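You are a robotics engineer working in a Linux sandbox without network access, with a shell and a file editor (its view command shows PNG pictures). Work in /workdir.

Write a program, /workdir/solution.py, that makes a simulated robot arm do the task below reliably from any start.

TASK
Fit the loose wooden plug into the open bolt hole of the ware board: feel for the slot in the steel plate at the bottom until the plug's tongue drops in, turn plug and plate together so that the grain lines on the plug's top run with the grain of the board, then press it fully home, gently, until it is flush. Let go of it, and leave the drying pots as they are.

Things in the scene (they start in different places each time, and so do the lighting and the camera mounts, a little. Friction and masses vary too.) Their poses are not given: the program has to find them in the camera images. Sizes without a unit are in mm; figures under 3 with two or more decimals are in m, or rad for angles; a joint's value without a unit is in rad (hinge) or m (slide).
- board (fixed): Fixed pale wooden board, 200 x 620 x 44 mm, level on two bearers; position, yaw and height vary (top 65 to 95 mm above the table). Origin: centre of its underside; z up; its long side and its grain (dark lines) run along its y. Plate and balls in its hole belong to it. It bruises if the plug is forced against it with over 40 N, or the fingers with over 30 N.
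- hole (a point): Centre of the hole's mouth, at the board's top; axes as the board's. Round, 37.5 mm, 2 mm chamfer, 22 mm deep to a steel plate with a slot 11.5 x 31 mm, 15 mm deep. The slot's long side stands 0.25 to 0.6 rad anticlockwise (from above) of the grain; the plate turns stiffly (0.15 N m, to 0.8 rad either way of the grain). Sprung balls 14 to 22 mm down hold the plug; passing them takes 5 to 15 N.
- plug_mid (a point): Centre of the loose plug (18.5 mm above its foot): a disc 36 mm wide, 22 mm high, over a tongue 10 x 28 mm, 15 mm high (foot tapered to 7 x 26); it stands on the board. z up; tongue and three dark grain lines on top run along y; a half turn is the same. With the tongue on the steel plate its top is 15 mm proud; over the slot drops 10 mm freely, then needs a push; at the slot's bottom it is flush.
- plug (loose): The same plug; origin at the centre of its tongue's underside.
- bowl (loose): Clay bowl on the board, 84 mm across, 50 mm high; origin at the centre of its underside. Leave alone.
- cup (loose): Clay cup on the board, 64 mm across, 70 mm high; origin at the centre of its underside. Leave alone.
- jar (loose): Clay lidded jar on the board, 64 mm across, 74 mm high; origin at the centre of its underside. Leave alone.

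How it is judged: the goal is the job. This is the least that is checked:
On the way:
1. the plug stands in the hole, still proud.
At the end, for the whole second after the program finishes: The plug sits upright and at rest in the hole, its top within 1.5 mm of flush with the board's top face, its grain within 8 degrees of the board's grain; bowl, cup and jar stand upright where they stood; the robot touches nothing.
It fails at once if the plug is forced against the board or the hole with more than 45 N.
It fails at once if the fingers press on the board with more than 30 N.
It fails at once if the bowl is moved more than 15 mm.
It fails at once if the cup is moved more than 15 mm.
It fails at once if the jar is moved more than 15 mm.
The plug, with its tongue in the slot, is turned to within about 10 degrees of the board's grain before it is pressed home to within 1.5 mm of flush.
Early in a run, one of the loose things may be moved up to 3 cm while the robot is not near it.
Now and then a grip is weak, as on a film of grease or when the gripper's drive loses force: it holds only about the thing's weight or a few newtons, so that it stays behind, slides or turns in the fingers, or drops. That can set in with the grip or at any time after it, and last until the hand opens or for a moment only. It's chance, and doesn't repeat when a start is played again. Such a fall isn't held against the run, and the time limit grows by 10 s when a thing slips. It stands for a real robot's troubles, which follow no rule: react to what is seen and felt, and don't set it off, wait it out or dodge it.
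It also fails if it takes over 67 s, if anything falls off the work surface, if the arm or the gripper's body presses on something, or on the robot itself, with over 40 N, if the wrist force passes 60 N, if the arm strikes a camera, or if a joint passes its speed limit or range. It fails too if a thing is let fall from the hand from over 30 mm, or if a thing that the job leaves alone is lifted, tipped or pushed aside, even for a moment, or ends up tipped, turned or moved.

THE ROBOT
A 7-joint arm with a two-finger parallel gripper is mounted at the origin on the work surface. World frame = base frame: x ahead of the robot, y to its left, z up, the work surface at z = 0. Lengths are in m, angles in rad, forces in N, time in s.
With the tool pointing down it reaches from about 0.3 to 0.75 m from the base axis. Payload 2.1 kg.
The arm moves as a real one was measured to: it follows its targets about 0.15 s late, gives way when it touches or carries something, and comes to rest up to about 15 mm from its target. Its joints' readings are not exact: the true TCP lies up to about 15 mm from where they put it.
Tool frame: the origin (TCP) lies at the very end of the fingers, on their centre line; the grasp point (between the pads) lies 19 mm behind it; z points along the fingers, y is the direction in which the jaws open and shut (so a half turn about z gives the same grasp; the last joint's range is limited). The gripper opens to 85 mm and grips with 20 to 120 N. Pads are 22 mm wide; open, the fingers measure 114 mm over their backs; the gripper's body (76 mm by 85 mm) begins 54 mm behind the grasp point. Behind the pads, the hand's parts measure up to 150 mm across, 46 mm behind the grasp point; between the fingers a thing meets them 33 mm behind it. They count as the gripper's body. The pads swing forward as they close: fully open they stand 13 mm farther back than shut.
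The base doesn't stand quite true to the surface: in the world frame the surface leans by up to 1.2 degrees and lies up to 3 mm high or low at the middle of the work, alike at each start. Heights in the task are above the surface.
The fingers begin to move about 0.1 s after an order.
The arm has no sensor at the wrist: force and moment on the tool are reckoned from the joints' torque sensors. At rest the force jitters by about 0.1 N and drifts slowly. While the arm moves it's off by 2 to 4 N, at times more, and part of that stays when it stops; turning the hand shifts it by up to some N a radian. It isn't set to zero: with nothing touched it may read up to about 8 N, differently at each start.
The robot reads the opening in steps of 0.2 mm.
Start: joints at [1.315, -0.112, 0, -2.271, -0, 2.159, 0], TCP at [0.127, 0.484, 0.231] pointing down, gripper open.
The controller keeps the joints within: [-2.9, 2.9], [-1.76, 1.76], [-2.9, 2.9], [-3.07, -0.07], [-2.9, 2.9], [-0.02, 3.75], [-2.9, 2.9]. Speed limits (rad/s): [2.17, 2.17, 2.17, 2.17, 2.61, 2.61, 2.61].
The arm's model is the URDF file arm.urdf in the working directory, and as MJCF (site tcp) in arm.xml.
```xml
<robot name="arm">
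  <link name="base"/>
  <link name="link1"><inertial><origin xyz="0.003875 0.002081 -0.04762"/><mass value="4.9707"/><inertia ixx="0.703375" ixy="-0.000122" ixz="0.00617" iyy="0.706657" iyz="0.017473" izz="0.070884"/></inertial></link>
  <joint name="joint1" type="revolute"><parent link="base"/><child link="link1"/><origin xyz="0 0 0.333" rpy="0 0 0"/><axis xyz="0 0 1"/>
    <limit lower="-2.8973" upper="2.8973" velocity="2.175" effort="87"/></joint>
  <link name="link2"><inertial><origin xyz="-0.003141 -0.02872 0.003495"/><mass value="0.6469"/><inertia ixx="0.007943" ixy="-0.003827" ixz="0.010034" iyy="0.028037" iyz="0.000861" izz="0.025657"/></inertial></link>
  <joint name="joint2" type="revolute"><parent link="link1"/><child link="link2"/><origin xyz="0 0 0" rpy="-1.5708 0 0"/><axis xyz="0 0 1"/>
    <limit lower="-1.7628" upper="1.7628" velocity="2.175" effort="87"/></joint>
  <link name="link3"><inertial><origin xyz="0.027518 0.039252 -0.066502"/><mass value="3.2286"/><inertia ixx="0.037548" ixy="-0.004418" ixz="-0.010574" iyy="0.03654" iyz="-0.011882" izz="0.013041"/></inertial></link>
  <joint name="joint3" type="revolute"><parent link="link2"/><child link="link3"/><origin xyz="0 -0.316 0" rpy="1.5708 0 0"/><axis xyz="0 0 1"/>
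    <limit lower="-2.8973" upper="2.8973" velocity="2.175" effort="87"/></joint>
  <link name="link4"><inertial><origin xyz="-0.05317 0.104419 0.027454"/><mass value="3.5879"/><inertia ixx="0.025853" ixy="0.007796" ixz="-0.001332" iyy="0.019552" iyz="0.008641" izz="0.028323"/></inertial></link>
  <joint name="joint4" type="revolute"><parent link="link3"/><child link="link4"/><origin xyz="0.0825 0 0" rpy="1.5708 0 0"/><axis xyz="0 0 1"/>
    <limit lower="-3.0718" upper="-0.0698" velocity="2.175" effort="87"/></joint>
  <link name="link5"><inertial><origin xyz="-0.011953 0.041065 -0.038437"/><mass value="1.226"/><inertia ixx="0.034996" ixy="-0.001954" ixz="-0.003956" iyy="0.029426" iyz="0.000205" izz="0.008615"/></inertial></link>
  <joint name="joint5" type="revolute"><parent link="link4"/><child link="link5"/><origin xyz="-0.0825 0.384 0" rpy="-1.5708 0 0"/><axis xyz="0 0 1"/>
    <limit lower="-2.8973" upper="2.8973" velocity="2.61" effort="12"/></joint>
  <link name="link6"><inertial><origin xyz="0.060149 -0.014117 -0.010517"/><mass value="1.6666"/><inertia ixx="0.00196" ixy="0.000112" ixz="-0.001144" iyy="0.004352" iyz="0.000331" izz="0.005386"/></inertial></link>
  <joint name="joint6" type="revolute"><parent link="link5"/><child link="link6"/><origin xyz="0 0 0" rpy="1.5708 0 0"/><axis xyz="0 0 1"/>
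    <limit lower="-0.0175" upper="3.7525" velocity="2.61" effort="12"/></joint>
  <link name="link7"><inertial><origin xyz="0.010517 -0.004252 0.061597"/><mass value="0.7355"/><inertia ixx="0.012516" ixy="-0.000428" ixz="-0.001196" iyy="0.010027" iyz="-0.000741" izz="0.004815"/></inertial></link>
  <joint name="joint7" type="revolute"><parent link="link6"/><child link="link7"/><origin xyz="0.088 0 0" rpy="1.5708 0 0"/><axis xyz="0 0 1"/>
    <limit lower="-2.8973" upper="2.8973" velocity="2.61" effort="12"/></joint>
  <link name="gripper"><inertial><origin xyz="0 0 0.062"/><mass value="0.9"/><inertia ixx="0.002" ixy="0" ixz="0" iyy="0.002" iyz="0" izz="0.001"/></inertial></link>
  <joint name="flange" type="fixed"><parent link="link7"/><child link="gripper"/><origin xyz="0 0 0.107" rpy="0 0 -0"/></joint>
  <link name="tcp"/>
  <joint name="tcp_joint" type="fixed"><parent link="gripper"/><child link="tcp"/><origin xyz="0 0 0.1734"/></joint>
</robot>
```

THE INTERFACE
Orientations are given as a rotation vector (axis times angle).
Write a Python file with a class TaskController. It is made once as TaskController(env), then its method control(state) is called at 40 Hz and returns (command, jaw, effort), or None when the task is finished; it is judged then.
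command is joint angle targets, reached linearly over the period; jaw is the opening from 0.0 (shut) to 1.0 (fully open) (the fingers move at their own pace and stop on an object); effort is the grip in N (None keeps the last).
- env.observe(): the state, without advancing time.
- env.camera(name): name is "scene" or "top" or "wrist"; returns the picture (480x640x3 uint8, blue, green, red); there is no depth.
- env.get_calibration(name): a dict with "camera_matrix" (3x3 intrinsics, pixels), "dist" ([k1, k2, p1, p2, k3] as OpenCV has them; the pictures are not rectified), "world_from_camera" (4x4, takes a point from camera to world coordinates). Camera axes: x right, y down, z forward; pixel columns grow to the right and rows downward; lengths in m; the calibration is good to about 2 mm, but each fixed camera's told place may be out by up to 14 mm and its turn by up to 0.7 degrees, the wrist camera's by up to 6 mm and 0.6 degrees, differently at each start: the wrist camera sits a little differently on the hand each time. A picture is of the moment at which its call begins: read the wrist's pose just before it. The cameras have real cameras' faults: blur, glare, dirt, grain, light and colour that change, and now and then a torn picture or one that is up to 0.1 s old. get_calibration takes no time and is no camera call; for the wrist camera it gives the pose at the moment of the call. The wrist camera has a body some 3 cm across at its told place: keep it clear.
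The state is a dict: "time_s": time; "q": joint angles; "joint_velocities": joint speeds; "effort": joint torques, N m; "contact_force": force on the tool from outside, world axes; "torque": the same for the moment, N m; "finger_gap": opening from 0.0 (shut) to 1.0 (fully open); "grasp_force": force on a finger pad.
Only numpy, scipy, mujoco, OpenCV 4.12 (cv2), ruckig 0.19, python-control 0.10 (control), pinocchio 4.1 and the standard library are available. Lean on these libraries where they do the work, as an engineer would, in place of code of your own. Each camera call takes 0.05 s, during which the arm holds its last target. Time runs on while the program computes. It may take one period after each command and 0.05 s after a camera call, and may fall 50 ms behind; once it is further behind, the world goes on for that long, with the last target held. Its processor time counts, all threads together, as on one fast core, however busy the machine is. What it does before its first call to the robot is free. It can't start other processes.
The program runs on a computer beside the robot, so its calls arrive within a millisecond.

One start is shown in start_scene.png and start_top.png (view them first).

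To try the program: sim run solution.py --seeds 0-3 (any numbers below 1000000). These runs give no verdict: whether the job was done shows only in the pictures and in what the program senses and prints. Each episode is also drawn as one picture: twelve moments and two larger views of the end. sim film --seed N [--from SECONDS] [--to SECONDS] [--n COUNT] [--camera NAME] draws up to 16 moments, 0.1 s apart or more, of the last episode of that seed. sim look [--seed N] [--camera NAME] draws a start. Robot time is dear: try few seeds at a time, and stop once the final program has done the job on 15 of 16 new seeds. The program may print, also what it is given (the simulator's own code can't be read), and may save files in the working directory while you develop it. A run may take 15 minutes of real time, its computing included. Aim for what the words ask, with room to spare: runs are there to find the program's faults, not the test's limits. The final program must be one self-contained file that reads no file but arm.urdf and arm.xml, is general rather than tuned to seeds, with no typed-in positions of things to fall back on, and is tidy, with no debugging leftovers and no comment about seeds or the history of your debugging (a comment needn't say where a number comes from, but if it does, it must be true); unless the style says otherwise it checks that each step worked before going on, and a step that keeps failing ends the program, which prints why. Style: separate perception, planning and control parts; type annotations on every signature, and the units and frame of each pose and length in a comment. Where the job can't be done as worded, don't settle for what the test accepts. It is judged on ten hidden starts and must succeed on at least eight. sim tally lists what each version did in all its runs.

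View /workdir/start_scene.png

View /workdir/start_top.png

```bash
cd /workdir; ls -la; cat arm.xml; sim --help; nproc; python -V
```

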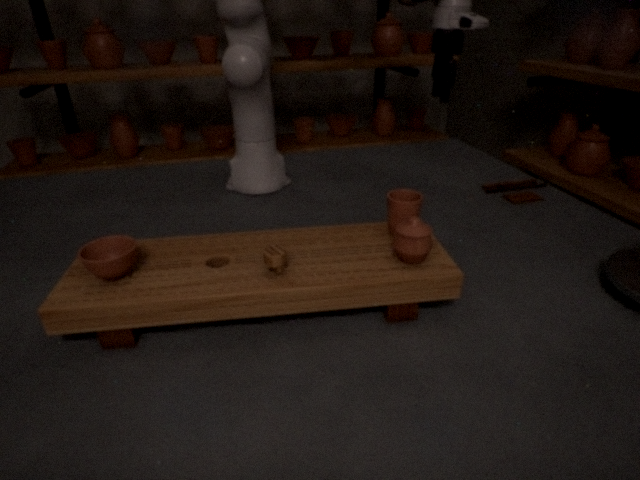

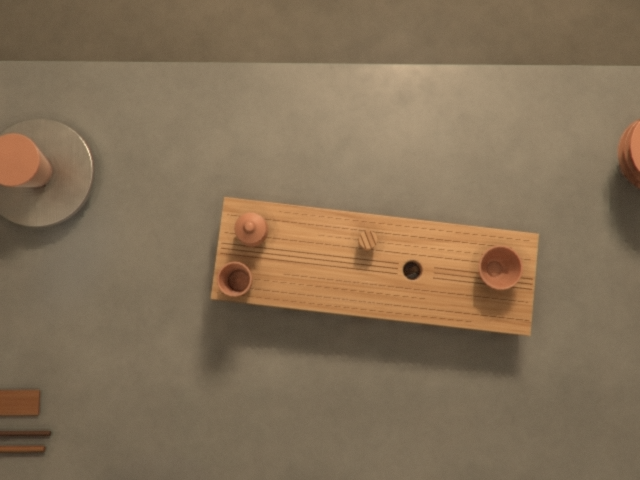

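```text
total 768
drwxr-xr-x  3 agent agent   4096 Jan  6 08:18 .
drwxr-xr-x 23 root  root    4096 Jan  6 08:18 ..
-rw-r--r--  1 agent agent   3563 Jan  1  1970 arm.urdf
-rw-r--r--  1 agent agent   2535 Jan  1  1970 arm.xml
drwxr-xr-x  2 agent agent   4096 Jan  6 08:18 pics
-rw-r--r--  1 agent agent 441940 Jan  1  1970 start_scene.png
-rw-r--r--  1 agent agent 321955 Jan  1  1970 start_top.png
<mujoco model="arm">
  <compiler angle="radian" eulerseq="XYZ"/>
  <worldbody>
    <body name="link1" pos="0 0 0.333" euler="0 0 0">
      <joint name="joint1" axis="0 0 1" range="-2.8973 2.8973" armature="0.135"/>
      <inertial pos="0.003875 0.002081 -0.04762" mass="4.9707" fullinertia="0.703375 0.706657 0.070884 -0.000122 0.00617 0.017473"/>
      <body name="link2" pos="0 0 0" euler="-1.5708 0 0">
        <joint name="joint2" axis="0 0 1" range="-1.7628 1.7628" armature="0.271"/>
        <inertial pos="-0.003141 -0.02872 0.003495" mass="0.6469" fullinertia="0.007943 0.028037 0.025657 -0.003827 0.010034 0.000861"/>
        <body name="link3" pos="0 -0.316 0" euler="1.5708 0 0">
          <joint name="joint3" axis="0 0 1" range="-2.8973 2.8973" armature="0.0984"/>
          <inertial pos="0.027518 0.039252 -0.066502" mass="3.2286" fullinertia="0.037548 0.03654 0.013041 -0.004418 -0.010574 -0.011882"/>
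          <body name="link4" pos="0.0825 0 0" euler="1.5708 0 0">
            <joint name="joint4" axis="0 0 1" range="-3.0718 -0.0698" armature="0.0771"/>
            <inertial pos="-0.05317 0.104419 0.027454" mass="3.5879" fullinertia="0.025853 0.019552 0.028323 0.007796 -0.001332 0.008641"/>
            <body name="link5" pos="-0.0825 0.384 0" euler="-1.5708 0 0">
              <joint name="joint5" axis="0 0 1" range="-2.8973 2.8973" armature="0.0378"/>
              <inertial pos="-0.011953 0.041065 -0.038437" mass="1.226" fullinertia="0.034996 0.029426 0.008615 -0.001954 -0.003956 0.000205"/>
              <body name="link6" pos="0 0 0" euler="1.5708 0 0">
                <joint name="joint6" axis="0 0 1" range="-0.0175 3.7525" armature="0.0402"/>
                <inertial pos="0.060149 -0.014117 -0.010517" mass="1.6666" fullinertia="0.00196 0.004352 0.005386 0.000112 -0.001144 0.000331"/>
                <body name="link7" pos="0.088 0 0" euler="1.5708 0 0">
                  <joint name="joint7" axis="0 0 1" range="-2.8973 2.8973" armature="0.0228"/>
                  <inertial pos="0.010517 -0.004252 0.061597" mass="0.7355" fullinertia="0.012516 0.010027 0.004815 -0.000428 -0.001196 -0.000741"/>
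                  <body name="gripper" pos="0 0 0.107" euler="0 0 -0">
                    <inertial pos="0 0 0.062" mass="0.9" diaginertia="0.002 0.002 0.001"/>
                    <site name="tcp" pos="0 0 0.1734"/>
                  </body>
                </body>
              </body>
            </body>
          </body>
        </body>
      </body>
    </body>
  </worldbody>
</mujoco>usage: sim [-h] {run,look,film,tally} ...

positional arguments:
  {run,look,film,tally}

options:
  -h, --help            show this help message and exit
4
Python 3.13.15
```

```bash
cd /workdir; for c in run look film tally; do sim $c --help; done; ls pics; sim tally
```

```text
usage: sim run [-h] [--seeds SEEDS] [--film] program

positional arguments:
  program

options:
  -h, --help     show this help message and exit
  --seeds SEEDS
  --film
usage: sim look [-h] [--seed SEED] [--camera CAMERA]

options:
  -h, --help       show this help message and exit
  --seed SEED
  --camera CAMERA
usage: sim film [-h] [--seed SEED] [--from START] [--to STOP] [--n N]
                [--camera CAMERA]

options:
  -h, --help       show this help message and exit
  --seed SEED
  --from START
  --to STOP
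  --n N
  --camera CAMERA
usage: sim tally [-h] [program]

positional arguments:
  program

options:
  -h, --help  show this help message and exit
no runs yet
```

```bash
cd /workdir; for s in 0 1 2 3 4 5 6 7; do sim look --seed $s --camera top; done; sim look --seed 0 --camera wrist; sim look --seed 1; ls pics
```

```text
picture: /workdir/pics/look_1.png
picture: /workdir/pics/look_2.png
picture: /workdir/pics/look_3.png
picture: /workdir/pics/look_4.png
picture: /workdir/pics/look_5.png
picture: /workdir/pics/look_6.png
picture: /workdir/pics/look_7.png
picture: /workdir/pics/look_8.png
picture: /workdir/pics/look_9.png
picture: /workdir/pics/look_10.png
look_1.png
look_10.png
look_2.png
look_3.png
look_4.png
look_5.png
look_6.png
look_7.png
look_8.png
look_9.png
```

```bash
cd /workdir; python -c "
import cv2,numpy as np
I=[cv2.imread(f'pics/look_{i}.png') for i in range(1,11)]
print([i.shape for i in I])
cv2.imwrite('m.png',np.vstack([np.hstack(I[0:3]),np.hstack(I[3:6]),np.hstack(I[6:9])]))
"
```

View /workdir/m.png

```text
[(480, 640, 3), (480, 640, 3), (480, 640, 3), (480, 640, 3), (480, 640, 3), (480, 640, 3), (480, 640, 3), (480, 640, 3), (480, 640, 3), (480, 640, 3)]
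```

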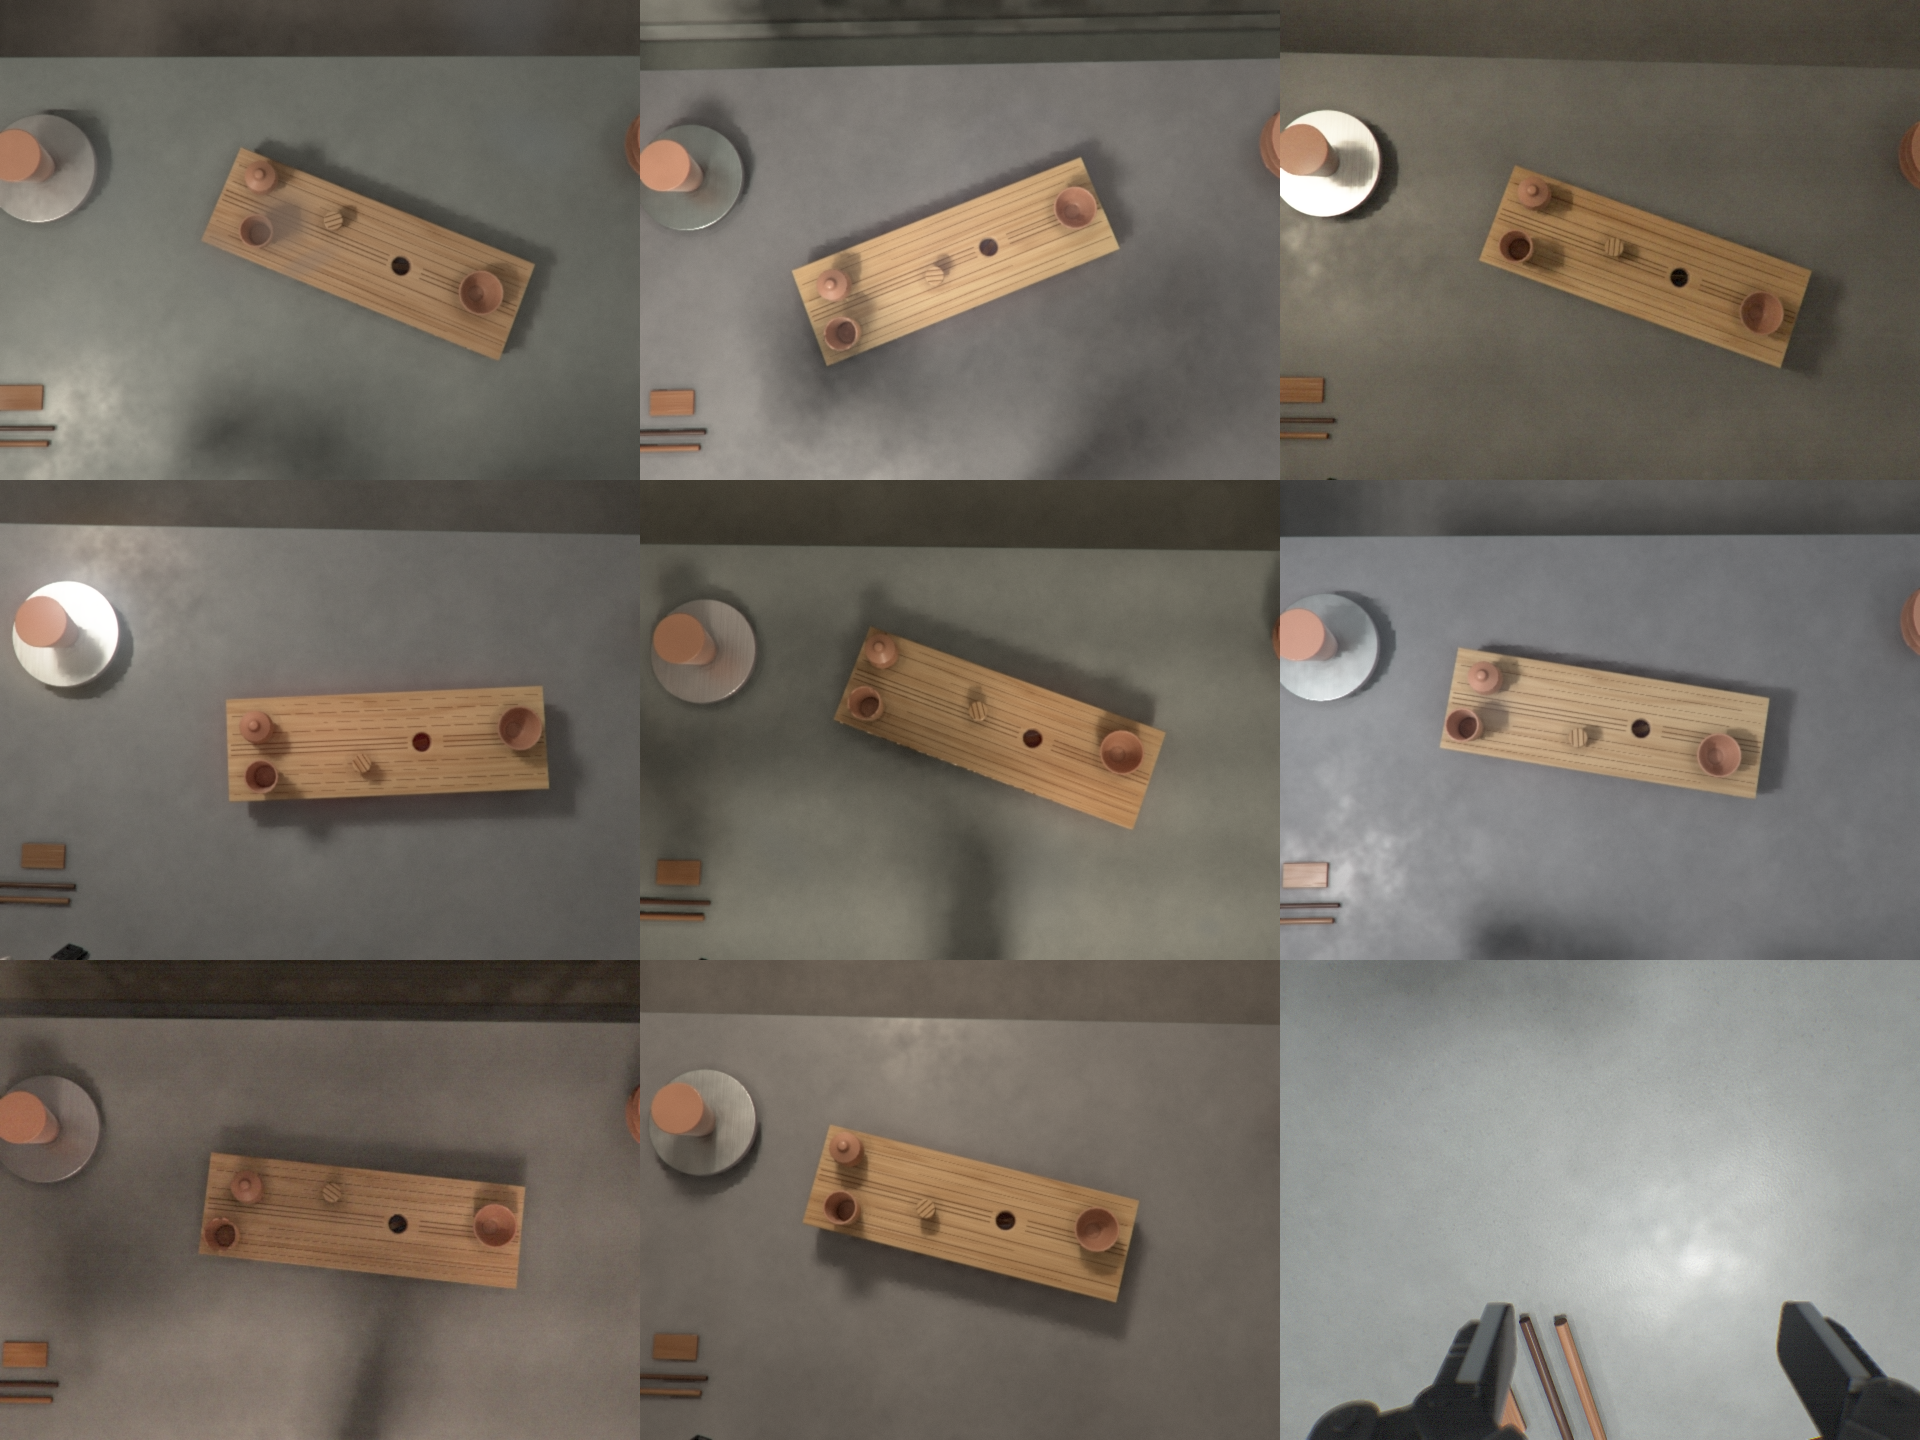

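```bash
cd /workdir; mkdir -p dev data; cat > dev/p0.py <<'E'
import numpy as np, cv2, pickle, time, os
np.set_printoptions(precision=4,suppress=True,linewidth=150)
class TaskController:
    def __init__(s,env):
        s.env=env
        print(os.getcwd(), __file__ if '__file__' in globals() else None, [a for a in dir(env) if not a.startswith('_')])
        print(env.observe())
        for n in ('scene','top','wrist'):
            print(n,env.get_calibration(n))
        import mujoco
        m=mujoco.MjModel.from_xml_path('arm.xml'); d=mujoco.MjData(m); d.qpos[:]=env.observe()['q']; mujoco.mj_kinematics(m,d)
        T=np.eye(4);T[:3,:3]=d.site_xmat[0].reshape(3,3);T[:3,3]=d.site_xpos[0]
        print(T);print(np.linalg.inv(T)@env.get_calibration('wrist')['world_from_camera'])
        env.camera('top'); print(env.observe()['time_s'])
    def control(s,st): return None
E
sim run dev/p0.py --seeds 0
```

```text
seed 0: ran (1.35 s)
  peaks (forces smoothed over 0.04 s; joint_speed as a share of its limit): {'wrist_N': 0.03, 'joint_speed': 0.0}
  printed:
    /workdir /workdir/dev/p0.py ['PlanningError', 'camera', 'get_calibration', 'observe']
    {'time_s': 0.0, 'q': array([ 1.315 , -0.1084,  0.    , -2.2702, -0.    ,  2.1592,  0.    ]), 'joint_velocities': array([-0.0015, -0.0007, -0.0015, -0.0009,  0.0006,  0.0028,  0.0002]), 'effort': array([  0.5238, -27.8818,   0.4406,  22.9063,   0.8215,   2.2409,  -0.1162]), 'contact_force': array([ 1.5921,  1.2378, -1.9571]), 'torque': array([ 0.1662, -0.361 , -0.0941]), 'grasp_force': 0.0, 'finger_gap': 1.0006557377049181}
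    scene {'camera_matrix': array([[429.8,   0. , 320.5],
           [  0. , 429.6, 239.9],
           [  0. ,   0. ,   1. ]]), 'dist': array([-0.028 ,  0.0185,  0.    ,  0.    ,  0.    ]), 'world_from_camera': array([[ 0.2069,  0.4998, -0.841 ,  1.1799],
           [ 0.9782, -0.0909,  0.1866, -0.1005],
           [ 0.0168, -0.8613, -0.5078,  0.4794],
           [ 0.    ,  0.    ,  0.    ,  1.    ]])}
    top {'camera_matrix': array([[605.0667,   0.    , 336.3   ],
           [  0.    , 605.0667, 253.7667],
           [  0.    ,   0.    ,   1.    ]]), 'dist': array([-0.0024,  0.    ,  0.    ,  0.    ,  0.    ]), 'world_from_camera': array([[-0.013 , -0.9965,  0.0831,  0.4817],
           [-0.9999,  0.0135,  0.0054,  0.0188],
           [-0.0065, -0.083 , -0.9965,  1.2434],
           [ 0.    ,  0.    ,  0.    ,  1.    ]])}
    wrist {'camera_matrix': array([[463.71,   0.  , 320.42],
           [  0.  , 463.77, 239.98],
           [  0.  ,   0.  ,   1.  ]]), 'dist': array([ 0.0069, -0.0556, -0.0003,  0.0001,  0.0377]), 'world_from_camera': array([[-0.9675,  0.2393,  0.0823,  0.1166],
           [ 0.253 ,  0.9153,  0.3134,  0.3991],
           [-0.0003,  0.324 , -0.9461,  0.3728],
           [ 0.    ,  0.    ,  0.    ,  1.    ]])}
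    [[ 0.253   0.9675 -0.0007  0.1265]
     [ 0.9675 -0.253  -0.0025  0.4837]
     [-0.0026 -0.     -1.      0.23  ]
     [ 0.      0.      0.      1.    ]]
    [[ 0.      0.9452  0.3265 -0.0847]
     [-1.     -0.0001  0.0003  0.0119]
     [ 0.0003 -0.3265  0.9452 -0.1426]
     [ 0.      0.      0.      1.    ]]
    0.05
1 run
```

```bash
cd /workdir; cat > dev/base.py <<'E'
import numpy as np, cv2, pickle, time, mujoco
from scipy.spatial.transform import Rotation as Rot
np.set_printoptions(precision=4,suppress=True,linewidth=170)
cv2.setNumThreads(1)
m=mujoco.MjModel.from_xml_path('arm.xml'); d=mujoco.MjData(m)
def fk(q):
    d.qpos[:]=q; mujoco.mj_kinematics(m,d); T=np.eye(4);T[:3,:3]=d.site_xmat[0].reshape(3,3);T[:3,3]=d.site_xpos[0]; return T
def jac(q):
    fk(q); mujoco.mj_comPos(m,d); a=np.zeros((3,7));b=np.zeros((3,7)); mujoco.mj_jacSite(m,d,a,b,0); return np.vstack([a,b])
def down(yaw):
    c,s=np.cos(yaw),np.sin(yaw); return np.array([[c,s,0],[s,-c,0],[0,0,-1.]])
def ik(p,R,q):
    q=q.copy(); q[2]=0; idx=[0,1,3,4,5,6]
    for _ in range(20):
        T=fk(q); e=np.r_[p-T[:3,3],Rot.from_matrix(R@T[:3,:3].T).as_rotvec()]
        if abs(e).max()<1e-6: break
        q[idx]+=np.clip(np.linalg.solve(jac(q)[:,idx],e),-.3,.3)
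    return q
def back(cal,px,z):
    n=cv2.undistortPoints(np.array(px,float).reshape(-1,1,2),cal['camera_matrix'],cal['dist']).reshape(-1,2)
    T=cal['world_from_camera']; r=np.c_[n,np.ones(len(n))]@T[:3,:3].T
    return T[:3,3]+r*((z-T[2,3])/r[:,2])[:,None]
def board(img,cal):
    f=cv2.GaussianBlur(img,(0,0),1.2).astype(np.float32)
    c=(f[...,2]-f[...,0])/(f.sum(2)+10)
    c8=np.clip(c*600,0,255).astype(np.uint8)
    t,mk=cv2.threshold(c8,0,255,cv2.THRESH_OTSU)
    mk=cv2.morphologyEx(mk,cv2.MORPH_OPEN,np.ones((5,5)))
    cs=cv2.findContours(mk,cv2.RETR_EXTERNAL,cv2.CHAIN_APPROX_NONE)[0]; c=max(cs,key=cv2.contourArea)
    P=back(cal,c.reshape(-1,2),.08)[:,:2]
    (cx,cy),(w,h),a=cv2.minAreaRect(P.astype(np.float32)); a=np.radians(a)
    if w>h: a+=np.pi/2
    a=(a+np.pi/2)%np.pi-np.pi/2
    return np.array([cx,cy]),a,(w,h)
E
cat dev/base.py > dev/p1.py; cat >> dev/p1.py <<'E'
class TaskController:
    def __init__(s,env):
        s.env=env; s.st=env.observe(); s.g=s.run(); s.log=[]; s.pics=[]; s.qc=s.st['q'].copy(); s.jaw=1.; s.I=np.zeros(7); s.ki=0
    def control(s,st):
        s.st=st
        try: next(s.g)
        except StopIteration:
            pickle.dump((s.log,s.pics),open(f'data/p1_{int(time.time()*10)%100000}.pkl','wb')); return None
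        s.log.append(dict(st,qc=s.qc.copy(),I=s.I.copy(),jaw=s.jaw))
        k=max(0,len(s.log)-7)
        s.I+=s.ki*.025*(s.log[k]['qc']-st['q'])
        return s.qc+s.I,s.jaw,40.
    def pic(s,n='wrist'):
        st=s.env.observe(); c=s.env.get_calibration(n); im=s.env.camera(n); s.pics.append((n,st,c,im)); return im,c
    def move(s,p,yaw,T,w=.7):
        q0=s.qc.copy(); q1=ik(np.array(p),down(yaw),q0); n=int(T*40)
        for i in range(1,n+1):
            u=i/n; s.qc=q0+(q1-q0)*(10*u**3-15*u**4+6*u**5); yield
        for i in range(int(w*40)): yield
        print(round(s.st['time_s'],2),'err',(fk(s.st['q'])[:3,3]-p)*1e3,(s.st['q']-s.qc)*1e3,s.st['contact_force'])
    def run(s):
        im,c=s.pic('top'); s.pic('scene'); s.pic()
        ctr,a,sz=board(im,c); print(ctr,a,sz)
        ex=np.array([np.cos(a),np.sin(a)]); ey=np.array([-ex[1],ex[0]])
        P=lambda x,y,z: np.r_[ctr+ex*x+ey*y,z]
        yield from s.move(P(0.02,0,.24),a,2.0); s.pic()
        yield from s.move(P(0.02,0,.19),a,.8); s.pic()
        s.ki=3
        yield from s.move(P(0.0,0.04,.17),a,.8,1.5); s.pic()
        yield from s.move(P(0.0,0.04,.17),a+1,1.2,1); s.pic()
        yield from s.move(P(0.0,0.04,.17),a-1,1.8,1); s.pic()
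        s.jaw=.6
        yield from s.move(P(0.0,-0.07,.16),a,1.2,1); s.pic()
        s.jaw=.42
        yield from s.move(P(0.0,-0.07,.125),a,.8,1); s.pic()
        s.jaw=0
        yield from s.move(P(0.002,-0.07,.125),a,.2,1.5); s.pic()
        s.jaw=1
        yield from s.move(P(0.002,-0.072,.125),a,.2,1.5); s.pic()
E
sim run dev/p1.py --seeds 0-1; ls data
```

```text
seed 0: ran (20.8 s)
  peaks (forces smoothed over 0.04 s; joint_speed as a share of its limit): {'wrist_N': 2.02, 'joint_speed': 0.83}
  printed:
    [ 0.5819 -0.0353] -0.3966761133125942 (0.617802619934082, 0.20278067886829376)
    2.85 err [ 1.1163 -0.6326 -2.7585] [ 13.3603 -10.6606 -14.099  -27.2016   0.0021  38.6793 -23.2375] [ 4.7093 -4.9778 -3.5712]
    4.4 err [-1.8262 -0.7341 -2.9661] [ 13.0711  12.8427 -14.0979  14.8881   0.0013 -22.6066 -23.1253] [ 3.8071 -4.2634 -2.5213]
    6.75 err [ 0.4153  0.1036 -0.1   ] [ 2.0729 -2.331  -1.8357 -5.0169  0.002   8.1947  8.8569] [ 5.4212 -4.3476 -3.5535]
    9.0 err [-0.5152 -0.1445  0.5426] [ 2.0751 -2.3277 -2.2344 -1.8843 -0.0006 -0.1645  5.2882] [ 3.3507 -0.4619 -2.3266]
    11.85 err [ 0.1165  0.14   -0.0811] [ 2.0648  0.5175 -1.768   0.5475  0.0041 -0.1616 -7.1951] [ 1.7852 -7.5455 -2.8036]
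    14.1 err [-0.0722 -0.0625 -0.2912] [-6.1934 -4.6701  5.8506 -9.4056  0.0025 12.7461  5.7466] [ 3.6126 -4.1474 -2.1194]
    15.95 err [-1.1338  0.409   0.5681] [ 0.7385 -4.0609 -0.3603 -4.1889  0.0012  0.2016  7.1102] [ 5.0594 -3.3121 -3.3782]
    17.7 err [ 1.1842 -0.1418 -0.6413] [ 1.5054  2.1052 -1.3063  0.1411  0.0034  5.5625 -0.5436] [ 2.7755 -5.9172 -4.6872]
    19.45 err [ 1.6619 -0.8851 -0.5152] [ 3.8283  3.259  -4.5725  2.1202  0.0049  5.0586 -0.4528] [ 4.9304 -4.2649 -3.142 ]
seed 1: ran (20.8 s)
  peaks (forces smoothed over 0.04 s; joint_speed as a share of its limit): {'wrist_N': 1.68, 'joint_speed': 0.84}
  printed:
    [0.5551 0.0904] 0.3559732913182043 (0.20247811079025269, 0.6164136528968811)
    2.85 err [ 1.0288  0.4709 -2.7689] [ 15.4188 -10.4341 -14.5772 -26.5353  -0.51    38.2902   0.2608] [-3.5367 -0.6046 -1.6059]
    4.4 err [-1.8996 -0.3748 -2.9087] [ 15.0728  12.5954 -14.578   14.2742  -0.5112 -22.7927   0.2605] [-3.6179 -0.6553 -1.2394]
    6.75 err [ 2.7084  0.5748 -0.8186] [ 1.9167  3.2891 -1.8365 -0.1334 -0.5081 12.0262  1.8468] [-2.4264 -1.5622 -0.3828]
    9.0 err [ 0.6212 -0.3997  0.2546] [ 3.1195  1.6995 -3.8195  3.3033 -0.5082 -2.6709  5.5589] [-0.5252 -1.031  -0.7861]
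    11.85 err [-0.4924 -0.0277  0.1294] [-2.0099 -0.2914  2.244   0.4648 -0.5075 -2.6728 -6.8137] [-4.7032 -0.8285 -1.5142]
    14.1 err [2.3017 0.1898 0.1767] [-2.3836  5.1007  2.5745  7.405  -0.5083 -0.9026  6.2854] [-2.7677 -1.719  -0.8771]
    15.95 err [ 3.6886  0.2899 -1.0268] [-2.3863  4.2821  2.5762 -0.0266 -0.5086 16.4491  7.6114] [-3.8222 -2.7191 -1.4375]
    17.7 err [-0.6104 -0.1328  0.68  ] [ 0.2433 -2.5224 -0.2879 -1.6193 -0.5082 -1.2273 -0.6286] [-3.8106 -2.1142 -0.1689]
    19.45 err [ 0.1968 -0.1911 -0.1247] [ 3.51    0.8736 -3.5232  1.0059 -0.509  -0.4409  0.1125] [-2.3631 -4.4459 -0.1569]
seed 0 drawn, picture: /workdir/pics/film_3_0.png
seed 1 drawn, picture: /workdir/pics/film_3_1.png
2 run
p1_37202.pkl
p1_37204.pkl
```

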